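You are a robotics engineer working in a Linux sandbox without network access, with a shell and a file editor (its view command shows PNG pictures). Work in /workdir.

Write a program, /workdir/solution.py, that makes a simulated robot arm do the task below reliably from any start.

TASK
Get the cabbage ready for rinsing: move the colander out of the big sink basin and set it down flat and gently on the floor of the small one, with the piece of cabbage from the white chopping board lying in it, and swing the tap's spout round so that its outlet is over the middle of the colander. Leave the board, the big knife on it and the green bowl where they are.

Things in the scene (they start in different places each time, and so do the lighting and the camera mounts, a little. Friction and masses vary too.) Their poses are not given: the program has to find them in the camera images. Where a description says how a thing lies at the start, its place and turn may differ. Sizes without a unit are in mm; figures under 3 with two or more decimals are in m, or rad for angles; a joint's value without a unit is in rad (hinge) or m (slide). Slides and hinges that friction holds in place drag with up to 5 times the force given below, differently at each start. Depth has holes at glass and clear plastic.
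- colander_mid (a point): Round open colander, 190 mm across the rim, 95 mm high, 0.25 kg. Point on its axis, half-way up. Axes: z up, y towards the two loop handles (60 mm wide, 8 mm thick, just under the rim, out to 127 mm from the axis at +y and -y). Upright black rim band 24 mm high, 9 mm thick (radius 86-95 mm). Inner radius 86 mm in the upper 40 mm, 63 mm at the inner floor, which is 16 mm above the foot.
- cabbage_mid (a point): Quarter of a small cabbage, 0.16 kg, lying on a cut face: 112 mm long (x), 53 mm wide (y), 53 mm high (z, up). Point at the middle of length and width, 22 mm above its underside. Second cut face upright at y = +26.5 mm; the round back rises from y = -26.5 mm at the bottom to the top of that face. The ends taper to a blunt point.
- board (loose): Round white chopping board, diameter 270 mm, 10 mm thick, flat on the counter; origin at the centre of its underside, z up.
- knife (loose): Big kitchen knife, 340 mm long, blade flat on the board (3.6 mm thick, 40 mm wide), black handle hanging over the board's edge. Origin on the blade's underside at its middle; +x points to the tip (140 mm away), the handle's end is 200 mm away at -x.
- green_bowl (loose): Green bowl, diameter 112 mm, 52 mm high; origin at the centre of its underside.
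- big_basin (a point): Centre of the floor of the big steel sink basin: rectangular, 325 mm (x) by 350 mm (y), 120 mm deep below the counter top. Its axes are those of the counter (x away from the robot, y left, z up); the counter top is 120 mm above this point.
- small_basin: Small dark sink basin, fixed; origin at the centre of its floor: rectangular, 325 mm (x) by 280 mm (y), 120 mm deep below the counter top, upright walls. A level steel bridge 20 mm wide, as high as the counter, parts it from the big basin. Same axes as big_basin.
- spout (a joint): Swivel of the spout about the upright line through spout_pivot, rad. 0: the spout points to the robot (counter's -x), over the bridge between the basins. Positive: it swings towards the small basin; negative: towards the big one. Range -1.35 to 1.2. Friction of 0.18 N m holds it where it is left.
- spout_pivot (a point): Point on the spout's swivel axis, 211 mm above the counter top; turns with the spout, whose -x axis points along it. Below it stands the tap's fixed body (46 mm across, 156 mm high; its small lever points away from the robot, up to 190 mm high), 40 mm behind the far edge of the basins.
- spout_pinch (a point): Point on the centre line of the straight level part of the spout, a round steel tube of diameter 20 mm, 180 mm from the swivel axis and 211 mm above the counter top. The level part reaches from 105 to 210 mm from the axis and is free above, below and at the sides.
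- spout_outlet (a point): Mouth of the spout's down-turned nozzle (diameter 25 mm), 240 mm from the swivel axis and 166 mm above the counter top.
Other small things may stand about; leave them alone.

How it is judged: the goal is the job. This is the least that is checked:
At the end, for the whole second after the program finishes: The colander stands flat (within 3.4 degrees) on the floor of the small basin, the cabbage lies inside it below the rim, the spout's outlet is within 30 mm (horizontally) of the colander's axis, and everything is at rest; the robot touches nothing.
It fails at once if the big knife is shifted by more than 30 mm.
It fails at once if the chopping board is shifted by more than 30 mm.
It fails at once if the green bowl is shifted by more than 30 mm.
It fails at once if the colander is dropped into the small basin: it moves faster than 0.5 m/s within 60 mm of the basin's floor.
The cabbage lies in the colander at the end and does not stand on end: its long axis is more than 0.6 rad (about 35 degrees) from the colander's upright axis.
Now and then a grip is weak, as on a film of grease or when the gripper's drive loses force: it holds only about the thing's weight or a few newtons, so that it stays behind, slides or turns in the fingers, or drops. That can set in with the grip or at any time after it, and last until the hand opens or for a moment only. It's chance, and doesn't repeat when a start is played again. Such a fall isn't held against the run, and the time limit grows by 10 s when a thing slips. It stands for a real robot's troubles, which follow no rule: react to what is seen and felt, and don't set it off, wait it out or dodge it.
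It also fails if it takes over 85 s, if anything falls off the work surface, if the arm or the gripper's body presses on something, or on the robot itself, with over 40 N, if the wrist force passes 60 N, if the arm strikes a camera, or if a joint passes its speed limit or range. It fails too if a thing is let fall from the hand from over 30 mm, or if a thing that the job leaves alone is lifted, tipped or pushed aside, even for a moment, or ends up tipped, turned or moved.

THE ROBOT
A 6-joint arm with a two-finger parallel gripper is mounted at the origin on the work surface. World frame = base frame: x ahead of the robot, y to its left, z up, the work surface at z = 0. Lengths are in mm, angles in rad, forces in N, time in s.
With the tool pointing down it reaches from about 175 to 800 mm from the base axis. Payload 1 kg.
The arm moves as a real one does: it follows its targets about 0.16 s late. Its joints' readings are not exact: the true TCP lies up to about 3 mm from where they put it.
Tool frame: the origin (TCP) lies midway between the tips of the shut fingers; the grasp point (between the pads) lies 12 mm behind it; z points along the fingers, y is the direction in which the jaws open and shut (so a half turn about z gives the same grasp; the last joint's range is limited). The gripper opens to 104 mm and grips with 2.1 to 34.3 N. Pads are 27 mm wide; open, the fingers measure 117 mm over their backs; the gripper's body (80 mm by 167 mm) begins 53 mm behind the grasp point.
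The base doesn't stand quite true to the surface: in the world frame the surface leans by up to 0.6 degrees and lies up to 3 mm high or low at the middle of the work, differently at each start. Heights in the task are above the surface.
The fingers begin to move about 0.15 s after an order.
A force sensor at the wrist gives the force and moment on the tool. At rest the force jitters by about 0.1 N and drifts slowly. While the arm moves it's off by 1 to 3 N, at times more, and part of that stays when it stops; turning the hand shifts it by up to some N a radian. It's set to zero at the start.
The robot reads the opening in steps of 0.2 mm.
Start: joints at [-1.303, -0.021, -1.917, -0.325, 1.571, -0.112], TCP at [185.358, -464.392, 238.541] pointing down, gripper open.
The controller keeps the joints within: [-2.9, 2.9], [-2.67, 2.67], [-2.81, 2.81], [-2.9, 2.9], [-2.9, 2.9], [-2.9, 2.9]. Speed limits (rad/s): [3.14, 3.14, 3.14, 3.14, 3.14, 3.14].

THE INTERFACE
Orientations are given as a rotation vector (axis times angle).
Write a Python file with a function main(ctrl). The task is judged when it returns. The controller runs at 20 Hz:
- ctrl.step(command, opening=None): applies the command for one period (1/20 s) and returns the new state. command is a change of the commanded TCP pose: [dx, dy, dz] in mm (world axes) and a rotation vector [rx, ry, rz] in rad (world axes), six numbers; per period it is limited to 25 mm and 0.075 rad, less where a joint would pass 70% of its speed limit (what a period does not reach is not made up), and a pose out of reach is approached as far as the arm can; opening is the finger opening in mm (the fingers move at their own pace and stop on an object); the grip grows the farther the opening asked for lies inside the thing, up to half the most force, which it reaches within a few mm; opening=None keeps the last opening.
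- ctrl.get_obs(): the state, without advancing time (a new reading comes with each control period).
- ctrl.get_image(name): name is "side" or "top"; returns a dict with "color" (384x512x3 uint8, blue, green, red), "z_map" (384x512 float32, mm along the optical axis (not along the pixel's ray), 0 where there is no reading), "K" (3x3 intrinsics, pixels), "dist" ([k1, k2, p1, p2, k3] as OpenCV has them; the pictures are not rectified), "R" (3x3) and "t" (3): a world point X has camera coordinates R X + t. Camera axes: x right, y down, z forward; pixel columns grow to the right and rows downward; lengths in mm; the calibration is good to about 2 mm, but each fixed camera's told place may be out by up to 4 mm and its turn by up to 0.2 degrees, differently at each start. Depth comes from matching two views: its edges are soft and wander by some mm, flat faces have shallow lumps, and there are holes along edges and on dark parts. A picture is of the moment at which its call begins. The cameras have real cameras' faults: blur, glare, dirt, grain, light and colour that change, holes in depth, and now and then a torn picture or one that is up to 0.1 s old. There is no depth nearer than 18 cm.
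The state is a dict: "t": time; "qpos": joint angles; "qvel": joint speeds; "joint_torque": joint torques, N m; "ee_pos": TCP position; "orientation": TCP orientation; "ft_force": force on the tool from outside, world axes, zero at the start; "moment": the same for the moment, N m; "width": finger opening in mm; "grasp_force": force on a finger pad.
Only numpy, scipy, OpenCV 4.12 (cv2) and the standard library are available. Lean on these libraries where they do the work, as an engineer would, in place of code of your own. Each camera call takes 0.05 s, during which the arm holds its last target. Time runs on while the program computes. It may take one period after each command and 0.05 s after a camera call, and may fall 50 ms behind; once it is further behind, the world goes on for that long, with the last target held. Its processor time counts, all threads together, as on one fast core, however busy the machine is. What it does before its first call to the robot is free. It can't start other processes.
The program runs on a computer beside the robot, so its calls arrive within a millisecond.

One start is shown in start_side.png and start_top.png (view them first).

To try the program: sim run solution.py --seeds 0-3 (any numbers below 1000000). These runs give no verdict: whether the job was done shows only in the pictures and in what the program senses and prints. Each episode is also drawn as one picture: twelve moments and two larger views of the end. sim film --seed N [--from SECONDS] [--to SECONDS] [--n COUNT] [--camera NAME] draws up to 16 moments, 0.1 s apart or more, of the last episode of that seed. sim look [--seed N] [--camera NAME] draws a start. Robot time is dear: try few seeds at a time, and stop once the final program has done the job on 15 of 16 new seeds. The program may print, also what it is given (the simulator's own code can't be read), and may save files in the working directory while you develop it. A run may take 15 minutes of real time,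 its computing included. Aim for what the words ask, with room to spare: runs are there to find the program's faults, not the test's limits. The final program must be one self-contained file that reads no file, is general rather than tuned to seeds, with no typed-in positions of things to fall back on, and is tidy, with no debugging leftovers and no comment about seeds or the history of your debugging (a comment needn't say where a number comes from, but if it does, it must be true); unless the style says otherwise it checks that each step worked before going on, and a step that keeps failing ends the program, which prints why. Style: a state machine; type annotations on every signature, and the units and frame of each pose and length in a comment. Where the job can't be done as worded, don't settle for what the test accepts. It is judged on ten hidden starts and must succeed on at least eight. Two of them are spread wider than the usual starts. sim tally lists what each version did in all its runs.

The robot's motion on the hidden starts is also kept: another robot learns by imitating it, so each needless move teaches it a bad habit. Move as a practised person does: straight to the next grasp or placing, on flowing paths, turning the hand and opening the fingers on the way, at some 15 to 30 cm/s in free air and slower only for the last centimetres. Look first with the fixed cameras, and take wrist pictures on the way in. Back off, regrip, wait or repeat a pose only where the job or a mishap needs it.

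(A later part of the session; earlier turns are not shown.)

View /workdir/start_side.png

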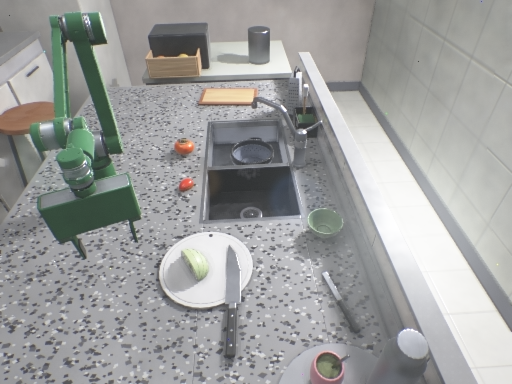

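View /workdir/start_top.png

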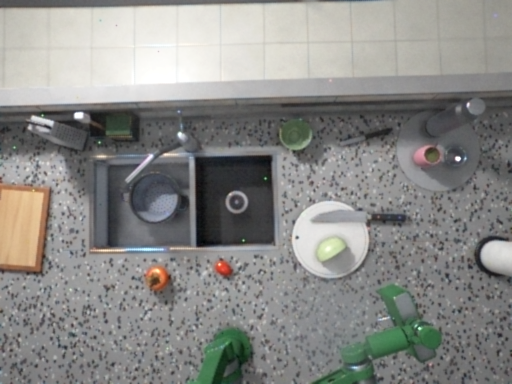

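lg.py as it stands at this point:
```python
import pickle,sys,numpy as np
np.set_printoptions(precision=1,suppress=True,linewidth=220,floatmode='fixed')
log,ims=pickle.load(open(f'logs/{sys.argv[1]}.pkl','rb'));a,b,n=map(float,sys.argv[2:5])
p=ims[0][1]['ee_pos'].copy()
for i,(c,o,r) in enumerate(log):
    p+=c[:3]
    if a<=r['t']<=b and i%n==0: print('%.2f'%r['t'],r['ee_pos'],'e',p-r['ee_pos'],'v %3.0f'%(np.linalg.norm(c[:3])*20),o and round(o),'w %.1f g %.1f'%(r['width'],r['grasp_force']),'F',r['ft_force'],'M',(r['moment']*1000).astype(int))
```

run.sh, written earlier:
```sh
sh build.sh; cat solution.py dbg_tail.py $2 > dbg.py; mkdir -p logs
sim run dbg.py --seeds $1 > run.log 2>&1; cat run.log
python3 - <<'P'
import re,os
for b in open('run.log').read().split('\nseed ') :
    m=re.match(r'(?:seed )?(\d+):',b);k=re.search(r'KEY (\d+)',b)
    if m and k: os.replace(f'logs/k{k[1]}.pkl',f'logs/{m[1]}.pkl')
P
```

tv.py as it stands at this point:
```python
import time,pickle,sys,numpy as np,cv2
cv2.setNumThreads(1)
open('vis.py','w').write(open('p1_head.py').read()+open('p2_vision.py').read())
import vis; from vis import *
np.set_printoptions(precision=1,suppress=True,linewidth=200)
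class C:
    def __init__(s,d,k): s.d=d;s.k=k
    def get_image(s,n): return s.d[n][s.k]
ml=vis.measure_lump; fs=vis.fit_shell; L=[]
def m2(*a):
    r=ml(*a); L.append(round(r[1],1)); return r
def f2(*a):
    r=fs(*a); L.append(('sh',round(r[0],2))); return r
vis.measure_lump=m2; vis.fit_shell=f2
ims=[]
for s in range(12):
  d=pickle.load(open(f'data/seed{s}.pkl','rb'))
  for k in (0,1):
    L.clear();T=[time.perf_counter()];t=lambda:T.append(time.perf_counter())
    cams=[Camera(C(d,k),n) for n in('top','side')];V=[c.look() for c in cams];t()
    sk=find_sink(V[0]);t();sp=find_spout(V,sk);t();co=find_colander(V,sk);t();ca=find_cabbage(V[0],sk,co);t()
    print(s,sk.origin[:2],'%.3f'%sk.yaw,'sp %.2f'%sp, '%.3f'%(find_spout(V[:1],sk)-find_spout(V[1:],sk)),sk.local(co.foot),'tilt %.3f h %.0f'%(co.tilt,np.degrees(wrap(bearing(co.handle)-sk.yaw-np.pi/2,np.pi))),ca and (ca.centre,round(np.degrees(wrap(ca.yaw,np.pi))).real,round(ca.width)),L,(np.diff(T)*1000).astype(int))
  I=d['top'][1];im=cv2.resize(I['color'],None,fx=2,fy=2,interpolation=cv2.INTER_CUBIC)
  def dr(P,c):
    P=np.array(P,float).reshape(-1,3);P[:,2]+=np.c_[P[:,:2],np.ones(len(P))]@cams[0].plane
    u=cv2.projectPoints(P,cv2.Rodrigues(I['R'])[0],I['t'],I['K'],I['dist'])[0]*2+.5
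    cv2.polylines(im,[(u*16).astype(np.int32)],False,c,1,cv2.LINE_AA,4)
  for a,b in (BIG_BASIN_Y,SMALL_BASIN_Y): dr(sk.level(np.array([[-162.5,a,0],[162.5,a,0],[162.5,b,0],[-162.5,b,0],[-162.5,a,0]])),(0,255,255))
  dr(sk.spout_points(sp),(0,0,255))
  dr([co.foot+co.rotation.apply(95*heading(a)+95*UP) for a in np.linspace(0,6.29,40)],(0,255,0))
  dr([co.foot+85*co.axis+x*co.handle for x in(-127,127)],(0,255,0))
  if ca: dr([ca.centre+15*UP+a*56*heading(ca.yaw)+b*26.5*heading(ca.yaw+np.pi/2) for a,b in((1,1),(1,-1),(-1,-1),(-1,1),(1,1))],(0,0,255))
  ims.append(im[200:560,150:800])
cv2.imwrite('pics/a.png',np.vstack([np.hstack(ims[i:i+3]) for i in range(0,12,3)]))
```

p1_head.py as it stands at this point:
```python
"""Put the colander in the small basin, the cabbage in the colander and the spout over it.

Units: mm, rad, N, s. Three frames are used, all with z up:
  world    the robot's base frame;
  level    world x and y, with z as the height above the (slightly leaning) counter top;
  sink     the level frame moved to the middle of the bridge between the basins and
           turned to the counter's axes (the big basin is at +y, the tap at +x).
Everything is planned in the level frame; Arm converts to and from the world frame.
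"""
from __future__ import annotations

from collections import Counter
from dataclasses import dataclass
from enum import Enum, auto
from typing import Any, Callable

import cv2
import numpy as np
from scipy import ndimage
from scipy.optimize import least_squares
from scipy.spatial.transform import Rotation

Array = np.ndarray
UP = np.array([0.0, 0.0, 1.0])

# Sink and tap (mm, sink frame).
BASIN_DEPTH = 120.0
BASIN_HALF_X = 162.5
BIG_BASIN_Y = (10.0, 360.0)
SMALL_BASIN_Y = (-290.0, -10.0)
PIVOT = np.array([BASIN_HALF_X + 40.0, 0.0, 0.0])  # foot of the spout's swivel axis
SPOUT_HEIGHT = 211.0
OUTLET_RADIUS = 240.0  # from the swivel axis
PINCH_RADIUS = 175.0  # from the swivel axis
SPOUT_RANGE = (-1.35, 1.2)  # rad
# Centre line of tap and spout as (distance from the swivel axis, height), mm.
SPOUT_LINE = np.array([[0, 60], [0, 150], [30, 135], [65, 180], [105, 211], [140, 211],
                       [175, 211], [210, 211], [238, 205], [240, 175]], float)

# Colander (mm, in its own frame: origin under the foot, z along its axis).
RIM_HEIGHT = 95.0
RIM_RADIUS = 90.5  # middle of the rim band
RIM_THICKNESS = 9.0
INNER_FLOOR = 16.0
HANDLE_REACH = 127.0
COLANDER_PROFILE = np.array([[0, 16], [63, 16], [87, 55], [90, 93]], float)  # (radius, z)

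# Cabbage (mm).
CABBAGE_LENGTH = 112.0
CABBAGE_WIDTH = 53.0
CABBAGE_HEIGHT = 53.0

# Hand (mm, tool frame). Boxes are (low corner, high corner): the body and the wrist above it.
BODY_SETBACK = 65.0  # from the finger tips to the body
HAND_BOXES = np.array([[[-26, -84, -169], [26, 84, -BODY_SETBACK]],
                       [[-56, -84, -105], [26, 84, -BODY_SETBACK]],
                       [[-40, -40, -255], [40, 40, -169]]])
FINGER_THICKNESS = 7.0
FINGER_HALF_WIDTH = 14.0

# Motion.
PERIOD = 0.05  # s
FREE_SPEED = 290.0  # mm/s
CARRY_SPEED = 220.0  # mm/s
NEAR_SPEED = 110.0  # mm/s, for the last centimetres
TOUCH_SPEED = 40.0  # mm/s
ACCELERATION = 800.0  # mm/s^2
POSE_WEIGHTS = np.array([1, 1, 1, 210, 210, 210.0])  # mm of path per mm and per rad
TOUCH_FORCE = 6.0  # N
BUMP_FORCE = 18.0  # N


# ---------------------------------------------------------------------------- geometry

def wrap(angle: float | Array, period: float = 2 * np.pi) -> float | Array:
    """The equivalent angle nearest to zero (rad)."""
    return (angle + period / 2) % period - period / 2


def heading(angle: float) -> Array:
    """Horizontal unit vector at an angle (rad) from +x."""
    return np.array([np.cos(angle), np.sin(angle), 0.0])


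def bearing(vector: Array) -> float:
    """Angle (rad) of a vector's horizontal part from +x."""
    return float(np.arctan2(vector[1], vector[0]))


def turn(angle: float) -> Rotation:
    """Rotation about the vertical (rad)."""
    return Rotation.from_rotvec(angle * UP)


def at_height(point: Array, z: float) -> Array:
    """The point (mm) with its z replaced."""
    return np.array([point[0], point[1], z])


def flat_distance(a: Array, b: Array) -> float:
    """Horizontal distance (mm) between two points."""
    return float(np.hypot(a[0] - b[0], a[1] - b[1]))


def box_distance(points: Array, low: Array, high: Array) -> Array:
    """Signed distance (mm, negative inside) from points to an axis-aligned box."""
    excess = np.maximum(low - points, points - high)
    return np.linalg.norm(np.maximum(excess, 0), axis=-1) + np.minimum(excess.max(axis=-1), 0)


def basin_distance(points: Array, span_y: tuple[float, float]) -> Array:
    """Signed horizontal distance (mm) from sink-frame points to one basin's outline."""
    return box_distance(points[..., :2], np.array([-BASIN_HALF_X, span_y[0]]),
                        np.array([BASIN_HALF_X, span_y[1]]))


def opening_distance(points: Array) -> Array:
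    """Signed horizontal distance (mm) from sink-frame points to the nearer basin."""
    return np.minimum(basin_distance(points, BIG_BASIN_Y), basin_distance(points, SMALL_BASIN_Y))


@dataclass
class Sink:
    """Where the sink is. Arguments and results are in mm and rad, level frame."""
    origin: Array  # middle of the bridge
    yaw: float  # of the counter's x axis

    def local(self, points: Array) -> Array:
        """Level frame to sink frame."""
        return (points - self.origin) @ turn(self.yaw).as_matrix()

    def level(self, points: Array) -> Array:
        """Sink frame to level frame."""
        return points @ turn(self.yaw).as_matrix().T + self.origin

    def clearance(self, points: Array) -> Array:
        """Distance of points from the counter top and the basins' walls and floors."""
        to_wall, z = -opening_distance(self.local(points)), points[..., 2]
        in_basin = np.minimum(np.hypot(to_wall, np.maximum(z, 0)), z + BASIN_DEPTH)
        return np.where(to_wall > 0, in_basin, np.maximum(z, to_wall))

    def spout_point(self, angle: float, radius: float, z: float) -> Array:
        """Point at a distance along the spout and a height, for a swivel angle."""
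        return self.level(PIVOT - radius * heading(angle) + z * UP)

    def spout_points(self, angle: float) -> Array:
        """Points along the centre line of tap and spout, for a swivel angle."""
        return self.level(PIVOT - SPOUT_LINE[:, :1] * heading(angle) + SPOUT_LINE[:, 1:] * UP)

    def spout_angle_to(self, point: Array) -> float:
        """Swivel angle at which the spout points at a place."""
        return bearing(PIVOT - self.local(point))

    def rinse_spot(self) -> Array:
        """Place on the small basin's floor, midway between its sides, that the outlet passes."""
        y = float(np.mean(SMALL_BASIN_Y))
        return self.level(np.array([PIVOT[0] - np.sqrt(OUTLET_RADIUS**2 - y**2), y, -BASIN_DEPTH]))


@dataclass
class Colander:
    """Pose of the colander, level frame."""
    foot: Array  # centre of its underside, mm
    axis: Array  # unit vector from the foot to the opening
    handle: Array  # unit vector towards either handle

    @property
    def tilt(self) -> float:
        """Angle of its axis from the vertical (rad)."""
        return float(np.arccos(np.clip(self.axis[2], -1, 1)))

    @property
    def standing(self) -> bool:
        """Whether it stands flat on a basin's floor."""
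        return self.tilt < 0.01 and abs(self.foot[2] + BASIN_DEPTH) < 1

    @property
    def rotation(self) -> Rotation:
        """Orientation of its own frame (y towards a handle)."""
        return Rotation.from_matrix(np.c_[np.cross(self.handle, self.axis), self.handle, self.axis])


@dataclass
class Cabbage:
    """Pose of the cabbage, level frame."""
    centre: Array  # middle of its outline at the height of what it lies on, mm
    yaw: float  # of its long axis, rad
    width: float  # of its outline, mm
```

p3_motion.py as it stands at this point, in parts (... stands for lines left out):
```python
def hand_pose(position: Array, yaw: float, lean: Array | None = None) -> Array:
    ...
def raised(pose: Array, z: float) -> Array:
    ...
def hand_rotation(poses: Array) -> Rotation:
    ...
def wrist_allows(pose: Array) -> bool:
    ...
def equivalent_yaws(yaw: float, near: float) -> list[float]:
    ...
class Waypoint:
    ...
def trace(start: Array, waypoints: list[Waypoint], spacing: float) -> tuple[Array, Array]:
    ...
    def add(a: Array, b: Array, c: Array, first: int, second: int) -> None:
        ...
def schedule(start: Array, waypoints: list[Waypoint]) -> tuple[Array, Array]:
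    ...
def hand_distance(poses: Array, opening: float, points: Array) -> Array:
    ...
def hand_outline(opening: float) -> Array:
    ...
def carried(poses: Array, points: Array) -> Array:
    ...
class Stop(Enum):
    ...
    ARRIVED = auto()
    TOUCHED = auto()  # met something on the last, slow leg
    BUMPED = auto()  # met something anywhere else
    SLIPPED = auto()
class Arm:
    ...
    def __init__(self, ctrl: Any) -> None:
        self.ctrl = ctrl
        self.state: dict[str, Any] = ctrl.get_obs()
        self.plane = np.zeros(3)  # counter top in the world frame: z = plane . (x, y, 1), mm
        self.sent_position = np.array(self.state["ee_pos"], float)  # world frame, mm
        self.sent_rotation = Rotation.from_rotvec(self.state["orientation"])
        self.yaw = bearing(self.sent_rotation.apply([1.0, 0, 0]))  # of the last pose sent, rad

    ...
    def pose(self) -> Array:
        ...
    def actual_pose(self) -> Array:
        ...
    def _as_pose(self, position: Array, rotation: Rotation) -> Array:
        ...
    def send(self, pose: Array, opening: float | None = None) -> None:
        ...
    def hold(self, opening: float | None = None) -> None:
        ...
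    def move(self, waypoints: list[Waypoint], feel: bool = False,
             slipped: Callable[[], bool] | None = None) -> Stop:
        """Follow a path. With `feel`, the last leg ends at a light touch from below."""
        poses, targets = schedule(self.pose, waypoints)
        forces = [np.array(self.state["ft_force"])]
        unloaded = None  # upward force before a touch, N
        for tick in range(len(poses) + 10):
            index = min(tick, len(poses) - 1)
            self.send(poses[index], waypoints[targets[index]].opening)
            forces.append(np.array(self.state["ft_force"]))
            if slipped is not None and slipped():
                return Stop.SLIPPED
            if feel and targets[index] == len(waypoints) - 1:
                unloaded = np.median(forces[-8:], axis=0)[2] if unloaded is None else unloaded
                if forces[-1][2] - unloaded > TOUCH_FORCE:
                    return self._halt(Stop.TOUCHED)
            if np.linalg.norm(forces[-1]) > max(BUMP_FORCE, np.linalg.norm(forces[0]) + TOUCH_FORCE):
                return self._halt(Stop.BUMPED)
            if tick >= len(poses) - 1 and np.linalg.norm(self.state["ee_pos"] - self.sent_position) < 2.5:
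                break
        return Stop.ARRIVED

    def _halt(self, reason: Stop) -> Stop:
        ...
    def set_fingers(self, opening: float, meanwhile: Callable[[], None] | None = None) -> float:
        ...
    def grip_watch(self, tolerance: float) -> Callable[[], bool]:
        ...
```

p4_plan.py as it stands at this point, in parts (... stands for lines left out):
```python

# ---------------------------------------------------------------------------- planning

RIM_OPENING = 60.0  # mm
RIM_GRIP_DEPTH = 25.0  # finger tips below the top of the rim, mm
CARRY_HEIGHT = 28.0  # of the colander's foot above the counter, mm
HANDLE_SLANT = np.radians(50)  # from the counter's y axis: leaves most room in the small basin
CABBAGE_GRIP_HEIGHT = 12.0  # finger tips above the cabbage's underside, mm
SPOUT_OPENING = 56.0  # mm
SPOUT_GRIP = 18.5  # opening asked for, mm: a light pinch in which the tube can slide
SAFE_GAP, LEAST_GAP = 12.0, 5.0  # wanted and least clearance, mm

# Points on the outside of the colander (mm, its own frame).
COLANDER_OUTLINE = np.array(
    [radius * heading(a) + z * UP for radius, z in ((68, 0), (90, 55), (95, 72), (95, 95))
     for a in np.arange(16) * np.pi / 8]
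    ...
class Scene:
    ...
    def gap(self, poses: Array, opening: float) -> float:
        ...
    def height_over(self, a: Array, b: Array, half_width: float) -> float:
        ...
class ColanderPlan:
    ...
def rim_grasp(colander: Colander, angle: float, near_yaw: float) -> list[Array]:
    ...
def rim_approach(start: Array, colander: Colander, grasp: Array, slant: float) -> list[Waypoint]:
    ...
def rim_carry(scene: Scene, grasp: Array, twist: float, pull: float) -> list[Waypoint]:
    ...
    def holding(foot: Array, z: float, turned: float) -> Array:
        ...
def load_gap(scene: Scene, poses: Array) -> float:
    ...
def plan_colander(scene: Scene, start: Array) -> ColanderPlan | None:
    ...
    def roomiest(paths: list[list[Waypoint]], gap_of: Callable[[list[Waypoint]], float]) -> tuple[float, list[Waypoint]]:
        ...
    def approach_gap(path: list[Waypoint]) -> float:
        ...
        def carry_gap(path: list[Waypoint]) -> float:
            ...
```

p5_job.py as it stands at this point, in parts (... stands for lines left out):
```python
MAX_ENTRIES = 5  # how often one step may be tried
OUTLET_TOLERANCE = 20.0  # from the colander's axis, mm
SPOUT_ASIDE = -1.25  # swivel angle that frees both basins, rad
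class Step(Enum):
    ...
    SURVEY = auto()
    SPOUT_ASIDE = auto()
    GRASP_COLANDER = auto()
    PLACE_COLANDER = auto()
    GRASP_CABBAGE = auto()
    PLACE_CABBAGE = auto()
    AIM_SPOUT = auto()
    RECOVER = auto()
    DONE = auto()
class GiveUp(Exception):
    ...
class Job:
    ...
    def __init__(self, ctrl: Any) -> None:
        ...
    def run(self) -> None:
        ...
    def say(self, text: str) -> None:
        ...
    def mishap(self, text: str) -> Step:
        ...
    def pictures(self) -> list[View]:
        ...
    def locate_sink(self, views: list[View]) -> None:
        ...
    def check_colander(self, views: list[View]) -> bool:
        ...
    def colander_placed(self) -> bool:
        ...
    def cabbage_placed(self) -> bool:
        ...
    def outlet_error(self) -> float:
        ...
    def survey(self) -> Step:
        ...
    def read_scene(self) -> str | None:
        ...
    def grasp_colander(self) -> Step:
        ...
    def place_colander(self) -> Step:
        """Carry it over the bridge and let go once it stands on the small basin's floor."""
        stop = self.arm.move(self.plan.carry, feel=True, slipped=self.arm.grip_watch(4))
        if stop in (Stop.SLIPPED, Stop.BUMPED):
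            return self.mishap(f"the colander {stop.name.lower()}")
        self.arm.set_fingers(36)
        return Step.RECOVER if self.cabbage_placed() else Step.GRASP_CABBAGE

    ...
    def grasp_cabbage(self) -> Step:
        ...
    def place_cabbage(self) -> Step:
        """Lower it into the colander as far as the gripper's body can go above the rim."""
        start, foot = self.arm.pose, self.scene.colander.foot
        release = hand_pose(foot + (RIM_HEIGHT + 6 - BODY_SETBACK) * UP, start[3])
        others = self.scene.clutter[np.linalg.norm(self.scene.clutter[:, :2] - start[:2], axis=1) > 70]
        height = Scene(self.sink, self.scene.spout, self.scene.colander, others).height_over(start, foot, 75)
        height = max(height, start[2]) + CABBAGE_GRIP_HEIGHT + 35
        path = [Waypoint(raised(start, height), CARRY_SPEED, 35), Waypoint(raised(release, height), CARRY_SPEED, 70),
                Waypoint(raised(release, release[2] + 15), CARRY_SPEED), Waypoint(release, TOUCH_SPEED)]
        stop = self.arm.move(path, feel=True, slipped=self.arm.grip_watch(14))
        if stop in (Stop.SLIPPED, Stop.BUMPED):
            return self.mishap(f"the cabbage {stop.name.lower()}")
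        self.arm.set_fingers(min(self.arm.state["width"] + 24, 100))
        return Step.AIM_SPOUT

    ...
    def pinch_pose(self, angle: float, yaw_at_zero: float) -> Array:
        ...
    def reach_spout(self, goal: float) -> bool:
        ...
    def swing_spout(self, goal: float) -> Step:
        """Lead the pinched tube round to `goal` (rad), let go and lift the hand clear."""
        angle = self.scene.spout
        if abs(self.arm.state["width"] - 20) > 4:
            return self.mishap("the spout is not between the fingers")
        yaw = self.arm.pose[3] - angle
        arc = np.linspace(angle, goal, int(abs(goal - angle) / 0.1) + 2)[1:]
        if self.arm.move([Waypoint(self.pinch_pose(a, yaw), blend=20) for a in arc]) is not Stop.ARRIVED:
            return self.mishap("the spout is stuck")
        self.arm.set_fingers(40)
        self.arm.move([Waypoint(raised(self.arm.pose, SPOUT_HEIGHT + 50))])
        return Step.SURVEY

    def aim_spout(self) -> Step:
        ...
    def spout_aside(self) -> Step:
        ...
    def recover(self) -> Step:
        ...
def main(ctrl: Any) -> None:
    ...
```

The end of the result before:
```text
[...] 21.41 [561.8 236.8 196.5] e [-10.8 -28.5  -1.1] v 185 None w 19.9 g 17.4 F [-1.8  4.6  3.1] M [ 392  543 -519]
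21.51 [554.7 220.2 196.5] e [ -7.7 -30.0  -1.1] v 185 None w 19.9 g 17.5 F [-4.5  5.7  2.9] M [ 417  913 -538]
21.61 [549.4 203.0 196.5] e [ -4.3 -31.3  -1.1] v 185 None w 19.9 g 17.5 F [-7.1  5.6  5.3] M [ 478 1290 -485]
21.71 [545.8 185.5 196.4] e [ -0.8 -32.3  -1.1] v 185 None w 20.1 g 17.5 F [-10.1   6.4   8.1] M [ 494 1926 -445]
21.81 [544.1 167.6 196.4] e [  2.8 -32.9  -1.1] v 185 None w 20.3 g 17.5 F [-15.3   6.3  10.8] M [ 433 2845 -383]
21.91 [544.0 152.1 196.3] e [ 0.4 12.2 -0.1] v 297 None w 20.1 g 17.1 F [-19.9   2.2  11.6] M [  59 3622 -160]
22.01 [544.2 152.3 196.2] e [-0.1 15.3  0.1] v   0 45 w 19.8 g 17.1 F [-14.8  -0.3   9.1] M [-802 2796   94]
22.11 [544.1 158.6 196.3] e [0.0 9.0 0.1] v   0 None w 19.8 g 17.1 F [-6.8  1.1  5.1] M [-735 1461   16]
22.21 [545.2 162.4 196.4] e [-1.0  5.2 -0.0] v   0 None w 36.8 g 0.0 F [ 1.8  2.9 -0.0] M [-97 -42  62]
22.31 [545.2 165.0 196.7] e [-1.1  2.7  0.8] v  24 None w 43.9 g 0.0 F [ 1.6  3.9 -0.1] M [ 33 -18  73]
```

```bash
cd /workdir; python3 lg.py 0 7.8 8.15 1; python3 - <<'E'
import pickle,numpy as np
for s in (0,1):
    log,ims=pickle.load(open(f'logs/{s}.pkl','rb'));print(ims[0][1]['ee_pos']-[185.358,-464.392,238.541])
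def rep(f,*pairs):
    s=open(f).read()
    for a,b in zip(pairs[::2],pairs[1::2]):
        assert s.count(a)==1,(f,a); s=s.replace(a,b)
    open(f,'w').write(s)
import inspect
open('ed.py','w').write('''def rep(f,*pairs):
    s=open(f).read()
    for a,b in zip(pairs[::2],pairs[1::2]):
        assert s.count(a)==1,(f,a); s=s.replace(a,b)
    open(f,'w').write(s)
''')
rep('p1_head.py','BUMP_FORCE = 18.0  # N','BUMP_FORCE = 13.0  # N, rise within a second\nFORCE_LIMIT = 30.0  # N',
'PERIOD = 0.05  # s\n','PERIOD = 0.05  # s\nSTART_TARGET = np.array([185.358, -464.392, 238.541])  # the controller\'s first TCP target, mm, world frame\n')
rep('p3_motion.py','np.array(self.state["ee_pos"], float)  # world','START_TARGET.copy()  # world',
'''            if np.linalg.norm(forces[-1]) > max(BUMP_FORCE, np.linalg.norm(forces[0]) + TOUCH_FORCE):
''','''            now, before = np.linalg.norm(forces[-1]), forces[-20:][0]
            if now > np.linalg.norm(before) + 2 and (np.linalg.norm(forces[-1] - before) > BUMP_FORCE
                                                     or now > FORCE_LIMIT):
''','self.sent_position) < 2.5','self.sent_position) < 3')
rep('p4_plan.py','SPOUT_GRIP = 18.5  # opening asked for, mm: a light pinch in which the tube can slide','SPOUT_PLAY = 2.5  # between each pad and the tube, so that the swing cannot jam, mm','HEIGHT = 12.0','HEIGHT = 13.0')
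rep('p1_head.py','SPOUT_HEIGHT = 211.0\n','SPOUT_HEIGHT = 211.0\nSPOUT_DIAMETER = 20.0\n')
s=open('p5_job.py').read().replace('SPOUT_GRIP','SPOUT_DIAMETER + 2 * SPOUT_PLAY');open('p5_job.py','w').write(s)
rep('p5_job.py','''        if abs(self.arm.state["width"] - 20) > 4:
            return self.mishap("the spout is not between the fingers")
''','''        goal += np.sign(goal - angle) * SPOUT_PLAY / PINCH_RADIUS
''','''        self.arm.set_fingers(40)
        self.arm.move([Waypoint(raised(self.arm.pose, SPOUT_HEIGHT + 50))])''','''        self.arm.move([Waypoint(raised(self.arm.pose, SPOUT_HEIGHT + 50), opening=SPOUT_OPENING)])''',
'RIM_HEIGHT + 6 - BODY','RIM_HEIGHT + 4.5 - BODY','grip_watch(4)','grip_watch(7)')
E
sh run.sh 2-7
```

```text
7.80 [462.6 -68.8  97.9] e [  1.1 -25.0 -16.6] v 213 None w 10.1 g 16.7 F [-0.4  0.7 -1.7] M [-90 199   1]
7.85 [462.7 -78.5  94.1] e [  1.0 -20.8 -22.2] v 216 None w 10.1 g 16.7 F [-0.4  0.2 -1.5] M [-95 190   5]
7.90 [462.8 -87.7  88.7] e [  0.8 -15.0 -27.1] v 217 None w 10.1 g 16.7 F [-1.1  0.9 -1.6] M [-89 234  19]
7.95 [463.2 -96.3  82.1] e [  0.3  -8.2 -31.3] v 218 None w 10.1 g 16.7 F [-1.6 -1.7 -1.3] M [-362  264    5]
8.00 [ 463.6 -101.4   73.8] e [ -0.1  -3.7 -33.8] v 218 None w 10.1 g 16.7 F [-1.5 -0.8 -1.7] M [-156  183    0]
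8.05 [ 463.5 -104.9   64.0] e [  0.1  -0.1 -35.0] v 218 None w 10.1 g 16.7 F [-1.2  0.3 -2.8] M [-127  216    5]
8.10 [ 463.3 -107.1   53.5] e [  0.3   2.1 -35.4] v 218 None w 10.1 g 16.7 F [-0.9  0.0 -1.9] M [-132  228    0]
8.15 [ 463.2 -108.3   42.9] e [  0.3   3.2 -35.7] v 218 None w 10.1 g 16.7 F [-1.8 -0.5 -2.4] M [-110  215    0]
[ 0.34939931  2.55094345 -2.70842151]
[-1.58219804  0.50339038 -1.54367964]
seed 2: ran (28.46 s, 0.41 s of it while the program computed)
  peaks (forces smoothed over 0.04 s; joint_speed as a share of its limit): {'wrist_N': 3.82, 'joint_speed': 0.49}
  printed:
      0.0 s  SURVEY
          col [  33.  204. -120.] tilt 0.00 h -22 fill None spout -1.03 err 46 None
      0.0 s  GRASP_COLANDER
      4.5 s  PLACE_COLANDER
      5.0 s  the colander slipped
      5.0 s  RECOVER
      7.2 s  SURVEY
          col [  41.  195. -120.] tilt 0.00 h -36 fill None spout -1.03 err 39 gap 14
      7.2 s  GRASP_COLANDER
      9.8 s  PLACE_COLANDER
     13.5 s  GRASP_CABBAGE
          col [  23. -148. -120.] tilt 0.00 h -49 fill None spout -1.03 err 358 gap 14
     17.0 s  PLACE_CABBAGE
     20.2 s  AIM_SPOUT
          col [  23. -150. -120.] tilt 0.00 h -51 fill 68 spout -1.03 err 360 gap 14
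     27.0 s  SURVEY
          col [  22. -148. -120.] tilt 0.00 h -46 fill 69 spout 0.71 err 8 gap 14
     27.0 s  done
    KEY 122916
seed 3: ran (22.54 s, 0.49 s of it while the program computed)
  peaks (forces smoothed over 0.04 s; joint_speed as a share of its limit): {'wrist_N': 4.91, 'joint_speed': 0.51}
  printed:
      0.0 s  SURVEY
          col [   5.  182. -120.] tilt 0.00 h -20 fill None spout -0.98 err 65 None
      0.0 s  GRASP_COLANDER
      4.5 s  PLACE_COLANDER
      8.0 s  GRASP_CABBAGE
          col [  19. -153. -120.] tilt 0.00 h -51 fill None spout -0.98 err 356 gap 14
     11.2 s  PLACE_CABBAGE
     14.4 s  AIM_SPOUT
          col [  19. -154. -120.] tilt 0.00 h -51 fill 66 spout -0.98 err 356 gap 14
     21.1 s  SURVEY
          col [  18. -154. -120.] tilt 0.00 h -53 fill 67 spout 0.71 err 2 gap 14
     21.1 s  done
    KEY 98630
seed 4: ran (23.67 s, 0.27 s of it while the program computed)
  peaks (forces smoothed over 0.04 s; joint_speed as a share of its limit): {'wrist_N': 3.59, 'joint_speed': 0.44}
  printed:
      0.0 s  SURVEY
          col [  33.  178. -120.] tilt 0.00 h -13 fill None spout -0.96 err 36 None
      0.0 s  GRASP_COLANDER
      4.6 s  PLACE_COLANDER
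      8.1 s  GRASP_CABBAGE
          col [  17. -142. -120.] tilt 0.00 h -47 fill None spout -0.96 err 341 gap 15
     11.8 s  PLACE_CABBAGE
     15.7 s  AIM_SPOUT
          col [  17. -142. -120.] tilt 0.00 h -49 fill 67 spout -0.96 err 341 gap 15
     22.2 s  SURVEY
          col [  18. -141. -120.] tilt 0.00 h -46 fill 71 spout 0.66 err 8 gap 15
     22.2 s  done
    KEY 101775
seed 5: ran (22.67 s, 0.27 s of it while the program computed)
  peaks (forces smoothed over 0.04 s; joint_speed as a share of its limit): {'wrist_N': 2.74, 'joint_speed': 0.46}
  printed:
      0.0 s  SURVEY
          col [   4.  178. -120.] tilt 0.00 h -26 fill None spout -0.89 err 48 None
      0.0 s  GRASP_COLANDER
      4.5 s  PLACE_COLANDER
      8.1 s  GRASP_CABBAGE
          col [  17. -152. -120.] tilt 0.00 h -52 fill None spout -0.89 err 340 gap 14
     11.4 s  PLACE_CABBAGE
     14.9 s  AIM_SPOUT
          col [  17. -153. -120.] tilt 0.00 h -53 fill 68 spout -0.89 err 341 gap 14
     21.2 s  SURVEY
          col [  18. -152. -120.] tilt 0.00 h -55 fill 68 spout 0.70 err 2 gap 14
     21.2 s  done
    KEY 104265
seed 6: ran (28.24 s, 0.54 s of it while the program computed)
  peaks (forces smoothed over 0.04 s; joint_speed as a share of its limit): {'wrist_N': 5.99, 'joint_speed': 0.49}
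  printed:
      0.0 s  SURVEY
          col [  52.  200. -120.] tilt 0.00 h -9 fill None spout -0.94 err 11 None
      0.0 s  GRASP_COLANDER
      4.6 s  PLACE_COLANDER
      8.3 s  GRASP_CABBAGE
          col [  16. -148. -120.] tilt 0.00 h -51 fill None spout -0.94 err 346 gap 15
     12.0 s  PLACE_CABBAGE
     15.1 s  AIM_SPOUT
          col [  18. -148. -120.] tilt 0.00 h -49 fill 66 spout -0.94 err 345 gap 15
     20.7 s  the spout is stuck
     20.7 s  RECOVER
     22.7 s  SURVEY
          col [  16. -149. -120.] tilt 0.00 h -51 fill 67 spout 0.49 err 44 gap 15
     22.7 s  AIM_SPOUT
          col [  15. -149. -120.] tilt 0.00 h -49 fill 66 spout 0.49 err 44 gap 15
     26.7 s  SURVEY
          col [  15. -149. -120.] tilt 0.00 h -47 fill 66 spout 0.67 err 1 gap 15
     26.7 s  done
    KEY 122923
seed 7: ran (24.04 s, 0.34 s of it while the program computed)
  peaks (forces smoothed over 0.04 s; joint_speed as a share of its limit): {'wrist_N': 4.82, 'joint_speed': 0.44}
  printed:
      0.0 s  SURVEY
          col [  17.  216. -120.] tilt 0.00 h 18 fill None spout -0.94 err 49 None
      0.0 s  GRASP_COLANDER
      4.9 s  PLACE_COLANDER
      9.0 s  GRASP_CABBAGE
          col [  16. -153. -120.] tilt 0.00 h 49 fill None spout -0.94 err 350 gap 14
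     12.4 s  PLACE_CABBAGE
     15.9 s  AIM_SPOUT
          col [  17. -154. -120.] tilt 0.00 h 49 fill 67 spout -0.94 err 351 gap 14
     22.6 s  SURVEY
          col [  17. -155. -120.] tilt 0.00 h 48 fill 68 spout 0.70 err 1 gap 14
     22.6 s  done
    KEY 104783
seed 2 drawn, picture: /workdir/pics/film_21_2.png
seed 3 drawn, picture: /workdir/pics/film_21_3.png
seed 4 drawn, picture: /workdir/pics/film_21_4.png
seed 5 drawn, picture: /workdir/pics/film_21_5.png
seed 6 drawn, picture: /workdir/pics/film_21_6.png
seed 7 drawn, picture: /workdir/pics/film_21_7.png
6 run
```

```bash
cd /workdir; python3 lg.py 2 4.2 5.4 1; echo; python3 lg.py 6 19.3 21 2; python3 - <<'E'
import pickle,numpy as np
for s in range(2,8):
    log,ims=pickle.load(open(f'logs/{s}.pkl','rb'))
    F=np.array([r['ft_force'] for c,o,r in log]);t=np.array([r['t'] for c,o,r in log]);w=np.array([r['width'] for c,o,r in log]);g=np.array([r['grasp_force'] for c,o,r in log])
    print(s,'maxF',np.abs(F).max(0).round(1),'rim w',np.percentile(w[(g>10)&(w<20)],[0,50,100]).round(1),'cab',np.percentile(w[(g>10)&(w>30)],[0,50,100]).round(1))
E
sim film --seed 0 --from 7.5 --to 8.6 --n 12 --camera side
```

```text
4.24 [477.0 267.5 -47.1] e [ 0.7  2.0 -3.1] v   0 None w 53.7 g 0.0 F [ 0.0 -0.2  0.0] M [4 0 2]
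4.29 [477.1 267.3 -47.2] e [ 0.6  2.2 -3.0] v   0 None w 42.2 g 0.0 F [ 0.2  0.0 -0.1] M [6 0 1]
4.34 [477.2 267.2 -47.3] e [ 0.5  2.3 -3.0] v   0 None w 28.9 g 0.0 F [ 0.3 -0.1  0.1] M [7 1 4]
4.39 [476.8 267.4 -47.6] e [ 0.9  2.1 -2.6] v   0 None w 14.9 g 0.2 F [-1.2 -0.6  0.0] M [-28 100   4]
4.44 [476.9 269.0 -47.2] e [ 0.8  0.5 -3.0] v   0 None w 9.1 g 16.5 F [ 0.3  3.1 -0.4] M [464 -20 189]
4.49 [477.8 266.4 -47.4] e [-0.1  3.1 -2.8] v   0 None w 8.2 g 20.0 F [ 0.3 -2.5 -0.3] M [-374 -137 -187]
4.54 [478.9 264.6 -47.4] e [-1.2  4.9 -2.9] v   0 None w 8.2 g 18.6 F [ 0.5 -1.7 -0.8] M [-53 -53 150]
4.59 [478.6 265.2 -47.4] e [-0.9  4.3 -1.4] v  27 None w 8.2 g 18.5 F [ 0.1  0.2 -1.2] M [ 36 -53   0]
4.64 [478.1 266.7 -47.2] e [-0.5  2.8  0.9] v  51 None w 7.5 g 8.5 F [-0.9  1.9  1.3] M [226 102 -31]
4.69 [477.7 266.3 -47.2] e [-0.0  3.2  5.8] v  98 None w 7.3 g 7.2 F [ 0.2 -0.1 -0.5] M [ 56 -86  -5]
4.74 [477.5 266.8 -45.6] e [ 0.2  2.7 11.0] v 137 None w 7.3 g 7.1 F [ 0.4  0.0 -0.9] M [  48 -106  -30]
4.79 [477.6 266.5 -42.2] e [ 0.1  3.0 16.4] v 176 None w 7.3 g 7.1 F [ 0.5  0.5 -1.2] M [ 45 -73   4]
4.84 [477.6 266.2 -37.0] e [ 0.1  3.3 21.8] v 211 None w 7.3 g 7.1 F [ 0.1  0.8 -1.2] M [ 21 -20   0]
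4.89 [477.5 266.1 -30.2] e [ 0.2  3.4 25.8] v 218 None w 7.3 g 7.1 F [-0.4 -0.8 -1.0] M [-20  76  -3]
4.94 [477.6 266.2 -21.6] e [ 0.1  3.3 28.1] v 218 None w 5.2 g 0.0 F [-0.1 -0.3 -0.9] M [ 2 14  0]
4.99 [478.2 266.6 -11.5] e [-0.5  2.9 28.9] v 218 None w 1.9 g 0.0 F [-0.4 -0.5 -1.3] M [ 1 -3  0]
5.04 [478.4 267.0  -1.0] e [-0.7  2.5 29.3] v 218 None w 0.7 g 0.0 F [-1.1  0.0 -0.6] M [15 -5  0]
5.09 [478.4 266.9   9.5] e [-0.7  2.6 18.8] v   0 26 w 0.5 g 0.0 F [ 0.1 -0.5 -0.9] M [11  7  5]
5.14 [478.6 267.0  18.7] e [-0.9  2.5  9.6] v   0 None w 0.5 g 0.0 F [-0.4 -0.4  0.9] M [ 4 -8  3]
5.19 [478.4 266.9  24.4] e [-0.7  2.6  3.9] v   0 None w 0.5 g 0.0 F [ 0.4 -0.1  0.1] M [10 -7  5]
5.24 [477.9 266.7  27.4] e [-0.2  2.8  0.9] v   0 None w 6.6 g 0.0 F [-0.0 -0.0  0.0] M [ 2 -2  2]
5.29 [477.6 266.6  28.9] e [ 0.1  2.9 -0.6] v   0 None w 17.5 g 0.0 F [-0.1  0.1  0.0] M [ 8 -7  1]
5.34 [477.4 266.6  29.6] e [ 0.3  2.9 -1.3] v   0 None w 22.9 g 0.0 F [-0.2 -0.1  0.0] M [ 4 -6  4]
5.39 [477.2 266.6  29.9] e [ 0.4  2.9 -0.3] v  27 None w 24.7 g 0.0 F [-0.1  0.0 -0.1] M [ 8 -3  1]

19.31 [601.0 224.0 196.0] e [-18.4 -19.3  -0.4] v 181 None w 25.0 g 2.0 F [ 2.3  2.7 -2.8] M [ 276 -613  -72]
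19.41 [589.9 211.5 196.0] e [-17.2 -22.0  -0.3] v 181 None w 25.0 g 1.9 F [ 2.2  2.1 -2.2] M [ 295 -594  -87]
19.51 [579.6 197.2 196.0] e [-15.0 -23.8  -0.3] v 181 None w 25.0 g 1.9 F [ 1.3  2.3 -2.9] M [ 308 -600 -105]
19.61 [570.7 181.9 196.1] e [-12.6 -25.4  -0.3] v 181 None w 25.0 g 1.9 F [ 1.6  2.0 -1.8] M [ 371 -549  -97]
19.71 [563.3 166.0 196.3] e [ -9.9 -26.9  -0.5] v 181 None w 25.0 g 1.9 F [ 1.1  3.2 -1.9] M [ 418 -504 -113]
19.81 [557.6 149.3 196.3] e [ -7.1 -28.1  -0.5] v 181 None w 25.0 g 1.9 F [ 0.9  3.0 -3.2] M [ 479 -452 -128]
19.91 [553.7 132.2 196.3] e [ -4.3 -29.0  -0.5] v 181 None w 25.0 g 1.9 F [-0.4  3.5 -3.5] M [ 534 -366 -137]
20.01 [551.6 115.0 196.2] e [ -1.3 -29.8  -0.4] v 181 None w 25.0 g 1.9 F [-1.9  3.3 -1.2] M [ 595 -134 -128]
20.11 [551.2  97.6 196.2] e [  1.8 -30.3  -0.3] v 181 None w 25.0 g 2.0 F [-4.9  3.2 -0.9] M [ 639  263 -119]
20.21 [552.6  80.1 196.1] e [  4.9 -30.3  -0.3] v 181 None w 25.0 g 2.1 F [-8.8  2.5  1.7] M [610 935 -77]
20.31 [555.7  62.4 196.1] e [  8.2 -29.5  -0.3] v 181 None w 25.0 g 2.0 F [-6.7  2.6 -0.5] M [ 580  508 -135]
20.41 [560.7  44.8 196.0] e [ 11.1 -28.1  -0.3] v 178 None w 25.0 g 2.1 F [-8.3  1.4  0.9] M [ 455  909 -110]
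20.51 [567.5  27.8 196.0] e [ 12.0 -23.4  -0.3] v 134 None w 25.0 g 2.0 F [-10.3   0.7   1.6] M [ 291 1087 -122]
20.61 [573.6  15.1 196.1] e [-8.0 14.4 -2.8] v 249 None w 25.0 g 1.5 F [-4.6 -0.0 -0.5] M [ 408   97 -143]
20.71 [571.7  17.8 196.0] e [-6.1 11.7 -2.7] v   0 50 w 25.0 g 0.0 F [-4.7 -2.1  0.5] M [ -46  129 -137]
20.81 [569.8  21.3 196.0] e [-4.2  8.2 -2.7] v   0 None w 25.0 g 1.8 F [-1.5 -4.3 -0.6] M [-418 -404  -86]
20.91 [568.0  26.5 195.3] e [-2.4  3.0 -2.1] v   0 None w 42.0 g 0.0 F [-4.7 -2.0 -0.0] M [ -50  126 -136]
2 maxF [3.8 4.9 4. ] rim w [ 8.2 10.3 10.3] cab [50. 50. 50.]
3 maxF [5.8 3.7 3.6] rim w [10.  10.1 10.1] cab [50. 50. 50.]
4 maxF [4.7 3.4 3.8] rim w [7.4 7.4 8.4] cab [51.1 51.1 51.1]
5 maxF [3.9 4.1 3.6] rim w [10.1 10.1 10.1] cab [50. 50. 50.]
6 maxF [10.3  4.3  3.8] rim w [7.4 7.4 7.4] cab [50.8 50.8 50.8]
7 maxF [7.  5.3 3.7] rim w [7.4 7.4 7.4] cab [50.6 50.6 50.6]
picture: /workdir/pics/part_0_0.png
```

```bash
cd /workdir; for s in 4 6; do python3 lg.py $s 4.35 5.0 1; echo; done;  python3 lg.py 7 4.6 5.2 1; echo; python3 lg.py 3 4.2 4.8 1; echo; python3 lg.py 4 5 8.2 3
```

View /workdir/pics/part_0_0.png

```text
4.35 [487.4 262.6 -49.9] e [-1.5  0.2 -1.8] v   0 None w 28.9 g 0.0 F [-0.2  0.3 -0.1] M [10 -1  3]
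4.40 [487.5 262.5 -49.9] e [-1.6  0.3 -1.7] v   0 None w 14.9 g 0.0 F [-0.1  0.2  0.3] M [  8  -2 -15]
4.45 [488.3 261.2 -49.8] e [-2.4  1.5 -1.8] v   0 None w 8.4 g 16.1 F [ 0.9 -0.8 -0.4] M [-217 -168 -276]
4.50 [488.7 261.3 -49.8] e [-2.8  1.4 -1.9] v   0 None w 7.7 g 17.4 F [ 0.2  2.3 -0.5] M [367  77 453]
4.55 [488.4 261.4 -49.8] e [-2.4  1.3 -1.9] v   0 None w 7.3 g 17.2 F [ 0.6 -1.4 -0.5] M [-359  -41 -172]
4.60 [487.5 263.1 -49.9] e [-1.6 -0.4 -1.7] v   0 None w 7.3 g 17.2 F [-0.5  1.8 -1.2] M [132 190  46]
4.65 [487.7 262.8 -49.9] e [-1.8 -0.1 -0.4] v  28 None w 7.3 g 17.1 F [-0.3  0.7 -0.2] M [ 20 198  14]
4.70 [487.6 262.8 -50.0] e [-1.7 -0.1  2.3] v  53 None w 7.3 g 17.1 F [ 0.2  0.2 -0.0] M [ -1 130   8]
4.75 [487.4 262.6 -49.9] e [-1.5  0.1  7.2] v 100 None w 7.3 g 17.1 F [ 0.6  0.6 -1.0] M [58 67  5]
4.80 [486.6 261.8 -49.1] e [-0.7  0.9 13.4] v 140 None w 7.3 g 17.2 F [ 0.1 -0.1 -2.6] M [-53 180  -1]
4.85 [485.9 261.0 -46.5] e [-0.0  1.8 19.8] v 180 None w 7.5 g 17.2 F [ 0.1  0.5 -3.1] M [-105  300    0]
4.90 [485.9 260.6 -41.4] e [ 0.0  2.2 25.4] v 215 None w 7.3 g 17.2 F [ 0.1  0.2 -3.8] M [-105  270   -7]
4.95 [486.4 260.7 -33.9] e [-0.5  2.0 28.9] v 220 None w 7.3 g 17.2 F [-0.5  0.8 -3.1] M [-67 208  -5]
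5.00 [486.8 260.7 -25.0] e [-0.9  2.0 31.0] v 220 None w 7.3 g 17.2 F [-0.1  0.7 -2.9] M [-71 234  -6]

4.36 [492.3 270.5 -49.9] e [-1.7  1.4 -2.9] v   0 None w 47.2 g 0.0 F [0.1 0.3 0.2] M [ 0 -4  2]
4.41 [492.4 270.3 -50.0] e [-1.7  1.5 -2.9] v   0 None w 34.0 g 0.0 F [ 0.1 -0.1 -0.1] M [ 2 10  2]
4.46 [492.4 270.2 -50.0] e [-1.8  1.6 -2.8] v   0 None w 19.9 g 0.0 F [ 0.0 -0.1 -0.1] M [ 5 -9  6]
4.51 [492.6 270.2 -50.0] e [-1.9  1.7 -2.8] v   0 None w 7.7 g 7.9 F [-0.7 -0.1  2.8] M [-189  348 -103]
4.56 [492.4 270.3 -50.2] e [-1.8  1.5 -2.7] v   0 None w 7.3 g 17.1 F [-0.8  1.4  0.3] M [137 151  -4]
4.61 [492.6 269.9 -50.2] e [-2.0  1.9 -2.7] v   0 None w 7.3 g 17.1 F [-0.2  0.1 -0.0] M [-48 121  -1]
4.66 [492.5 269.9 -50.2] e [-2.7  1.9 -1.6] v  25 None w 7.3 g 17.1 F [-0.1 -0.0 -0.4] M [-61  54   0]
4.71 [492.5 270.0 -50.2] e [-4.2  1.8  0.6] v  54 None w 7.3 g 17.1 F [-0.4  0.1  0.2] M [-42 149   0]
4.76 [492.2 269.8 -50.1] e [-6.8  2.0  4.5] v  98 None w 7.3 g 17.1 F [ 0.8  0.2 -1.4] M [-11  61   5]
4.81 [490.6 269.2 -49.5] e [-9.1  2.7  9.4] v 138 None w 7.3 g 17.2 F [ 0.5  0.0 -2.7] M [-48 164 -11]
4.86 [488.3 268.3 -47.3] e [-11.7   3.6  14.6] v 177 None w 7.3 g 17.2 F [ 0.3 -0.1 -3.2] M [-90 212   0]
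4.91 [485.7 267.6 -42.9] e [-14.0   4.3  19.7] v 212 None w 7.3 g 17.2 F [ 0.7  0.5 -3.3] M [-59 164  -6]
4.96 [482.6 266.8 -36.8] e [-14.5   5.2  23.9] v 218 None w 7.3 g 17.2 F [ 0.7 -0.5 -2.8] M [-189  126    6]

4.61 [457.7 373.8 -46.5] e [ 0.8  2.3 -3.8] v   0 None w 53.7 g 0.0 F [ 0.1 -0.9  0.0] M [-13  -5  -2]
4.66 [457.8 373.8 -46.6] e [ 0.8  2.4 -3.7] v   0 None w 42.2 g 0.0 F [ 0.2 -1.3  0.0] M [-28 -12  -2]
4.71 [457.9 373.7 -46.6] e [ 0.7  2.4 -3.7] v   0 None w 28.9 g 0.0 F [ 0.3 -1.3  0.5] M [-21  -6  -3]
4.76 [458.1 373.5 -46.6] e [ 0.5  2.6 -3.6] v   0 None w 14.9 g 2.1 F [ 2.9  1.7 -3.3] M [ 236 -637   -1]
4.81 [458.1 374.3 -46.4] e [ 0.5  1.8 -3.9] v   0 None w 7.3 g 17.1 F [-0.8  0.9  2.2] M [129 -47 156]
4.86 [458.4 373.6 -46.5] e [ 0.1  2.6 -3.7] v   0 None w 7.3 g 17.1 F [-1.3 -1.0  0.1] M [-28   5   0]
4.91 [458.7 373.5 -46.4] e [-0.2  2.6 -2.5] v  28 None w 7.3 g 17.1 F [ 0.0 -1.1  0.6] M [ -29 -120  -14]
4.96 [458.8 373.6 -46.3] e [-0.2  2.6  0.0] v  52 None w 7.3 g 17.1 F [ 0.6 -1.1  0.9] M [ -60 -184  -12]
5.01 [458.5 373.2 -46.4] e [0.1 2.9 5.1] v  99 None w 7.3 g 17.1 F [ 0.4 -1.3 -0.0] M [ -37 -270    1]
5.06 [458.2 373.0 -45.1] e [ 0.3  3.1 10.7] v 138 None w 7.3 g 17.1 F [ 0.7 -1.2 -1.7] M [  8 -20  32]
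5.11 [457.0 372.6 -42.9] e [ 1.5  3.6 17.4] v 178 None w 7.3 g 17.2 F [ 0.5 -1.1 -3.5] M [ 54 241  43]
5.16 [456.9 371.8 -38.2] e [ 1.7  4.3 23.4] v 213 None w 7.3 g 17.2 F [ 0.1 -1.8 -3.7] M [ -2 232 -66]

4.22 [431.7 240.5 -52.6] e [ 0.6  3.2 -3.7] v   0 None w 53.7 g 0.0 F [ 0.3 -0.5  0.0] M [-38 -20  -2]
4.27 [431.8 240.7 -52.7] e [ 0.6  3.1 -3.6] v   0 None w 42.2 g 0.0 F [0.2 0.2 0.1] M [10  3 -1]
4.32 [431.9 240.5 -52.7] e [ 0.5  3.2 -3.6] v   0 None w 28.9 g 0.0 F [ 0.1 -0.3  0.1] M [-10 -13  -8]
4.37 [431.8 240.7 -52.8] e [ 0.5  3.1 -3.5] v   0 None w 14.9 g 0.0 F [-0.1 -0.2  0.1] M [ 8 -1  0]
4.42 [431.5 242.2 -52.6] e [ 0.8  1.5 -3.7] v   0 None w 10.1 g 17.0 F [0.1 1.8 0.4] M [258 -84   0]
4.47 [431.4 242.0 -52.7] e [ 1.0  1.7 -3.6] v   0 None w 10.0 g 17.6 F [-0.2  0.1 -0.3] M [ 22 -36 -56]
4.52 [431.5 242.0 -52.7] e [ 0.9  1.7 -2.3] v  27 None w 10.1 g 17.4 F [ 0.1  0.1 -0.7] M [ 60 -92 -11]
4.57 [431.5 242.0 -52.7] e [0.9 1.8 0.3] v  51 None w 10.1 g 17.4 F [-0.2  0.1  0.0] M [ 23 -44   0]
4.62 [431.3 241.7 -52.5] e [1.0 2.0 5.1] v  98 None w 10.1 g 17.3 F [-0.0  0.0 -1.0] M [ 47 -95   0]
4.67 [431.5 241.3 -51.0] e [ 0.9  2.4 10.3] v 137 None w 10.1 g 17.3 F [ 0.4  0.1 -1.5] M [18  6 39]
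4.72 [431.0 240.7 -48.1] e [ 1.4  3.1 16.2] v 176 None w 10.1 g 17.4 F [ 0.1  0.2 -3.0] M [-115  187   -9]
4.77 [430.3 240.5 -43.4] e [ 2.1  3.3 22.1] v 211 None w 10.1 g 17.4 F [-0.8 -0.0 -3.4] M [-78 211  -6]

5.10 [487.5 260.6  -4.6] e [-1.6  2.2 32.6] v 220 None w 7.3 g 17.2 F [ 0.2  1.1 -3.2] M [-65 225  -7]
5.25 [486.6 260.1  26.9] e [-0.9 -0.2 33.8] v 219 None w 7.3 g 17.2 F [ 0.6  0.3 -3.4] M [-69 236   2]
5.40 [485.0 257.9  58.8] e [ -1.0 -14.7  28.2] v 206 None w 7.3 g 17.2 F [-0.9  1.1 -2.9] M [ 61 274  67]
5.55 [485.5 241.7  85.5] e [ -4.3 -26.3  10.7] v 197 None w 7.3 g 17.2 F [ 0.0  1.0 -2.2] M [  7 200  12]
5.70 [482.7 215.1  95.2] e [ -4.4 -29.0   1.3] v 196 None w 7.3 g 17.2 F [ 0.3  0.2 -1.3] M [-29 220   2]
5.85 [479.2 185.9  96.3] e [ -3.7 -29.1   0.3] v 196 None w 7.3 g 17.2 F [-1.2  0.6 -2.9] M [-17 250   0]
6.00 [476.3 156.6  96.6] e [ -3.8 -29.2  -0.0] v 196 None w 7.3 g 17.2 F [-0.4  0.3 -2.7] M [  2 239  -3]
6.15 [473.5 127.3  96.7] e [ -3.8 -29.2  -0.1] v 196 None w 7.3 g 17.2 F [-0.1  1.4 -3.4] M [ 22 249  -4]
6.30 [470.6  98.0  96.8] e [ -3.8 -29.2  -0.1] v 196 None w 7.3 g 17.2 F [-0.9  1.2 -2.4] M [ 43 250  -9]
6.45 [467.8  68.6  96.9] e [ -3.9 -29.2  -0.5] v 196 None w 7.3 g 17.2 F [-0.5  1.2 -3.2] M [ 82 245  -4]
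6.60 [465.3  39.4  95.9] e [ -4.1 -27.5  -9.1] v 201 None w 7.3 g 17.2 F [-0.5  2.1 -2.3] M [ 86 247 -14]
6.75 [463.8  10.9  86.3] e [ -4.2 -15.1 -26.3] v 217 None w 7.3 g 17.2 F [-0.8  1.6 -1.7] M [105 182 -20]
6.90 [461.9  -4.8  60.8] e [ -2.6  -1.9 -33.5] v 220 None w 7.3 g 17.2 F [ 0.2  1.8 -2.2] M [ 22 262 -54]
7.05 [461.4  -8.8  29.1] e [ -2.1   2.0 -34.7] v 220 None w 7.3 g 17.2 F [-0.3  2.0 -2.1] M [118 252 -10]
7.20 [461.2  -8.7  -2.9] e [ -1.8   1.9 -26.7] v 119 None w 7.3 g 17.2 F [-0.7  1.8 -3.1] M [131 250  -1]
7.35 [459.2  -8.5 -26.1] e [  0.1   1.7 -11.8] v  40 None w 7.3 g 17.2 F [-0.1  1.8 -3.1] M [137 274  -2]
7.50 [459.8  -8.6 -35.8] e [-0.5  1.8 -8.0] v  40 None w 7.3 g 17.2 F [-0.6  1.9 -2.4] M [134 240  -1]
7.65 [460.7  -8.3 -42.1] e [-1.3  1.5 -7.7] v  40 None w 7.3 g 17.2 F [-0.3  2.5 -2.4] M [125 244  -1]
7.80 [460.8  -7.7 -47.8] e [-1.4  1.0 -4.3] v   0 None w 7.3 g 17.2 F [ 0.0  2.1 -2.8] M [123 240  -1]
7.95 [461.7  -7.5 -49.4] e [-2.4  0.8 -2.7] v   0 None w 7.3 g 17.1 F [-0.9  2.6  0.1] M [113 285 -28]
8.10 [462.2  -8.0 -49.5] e [-2.9  1.2 -2.7] v   0 None w 32.2 g 0.0 F [-0.4  2.0 -0.0] M [70 18 -1]
```

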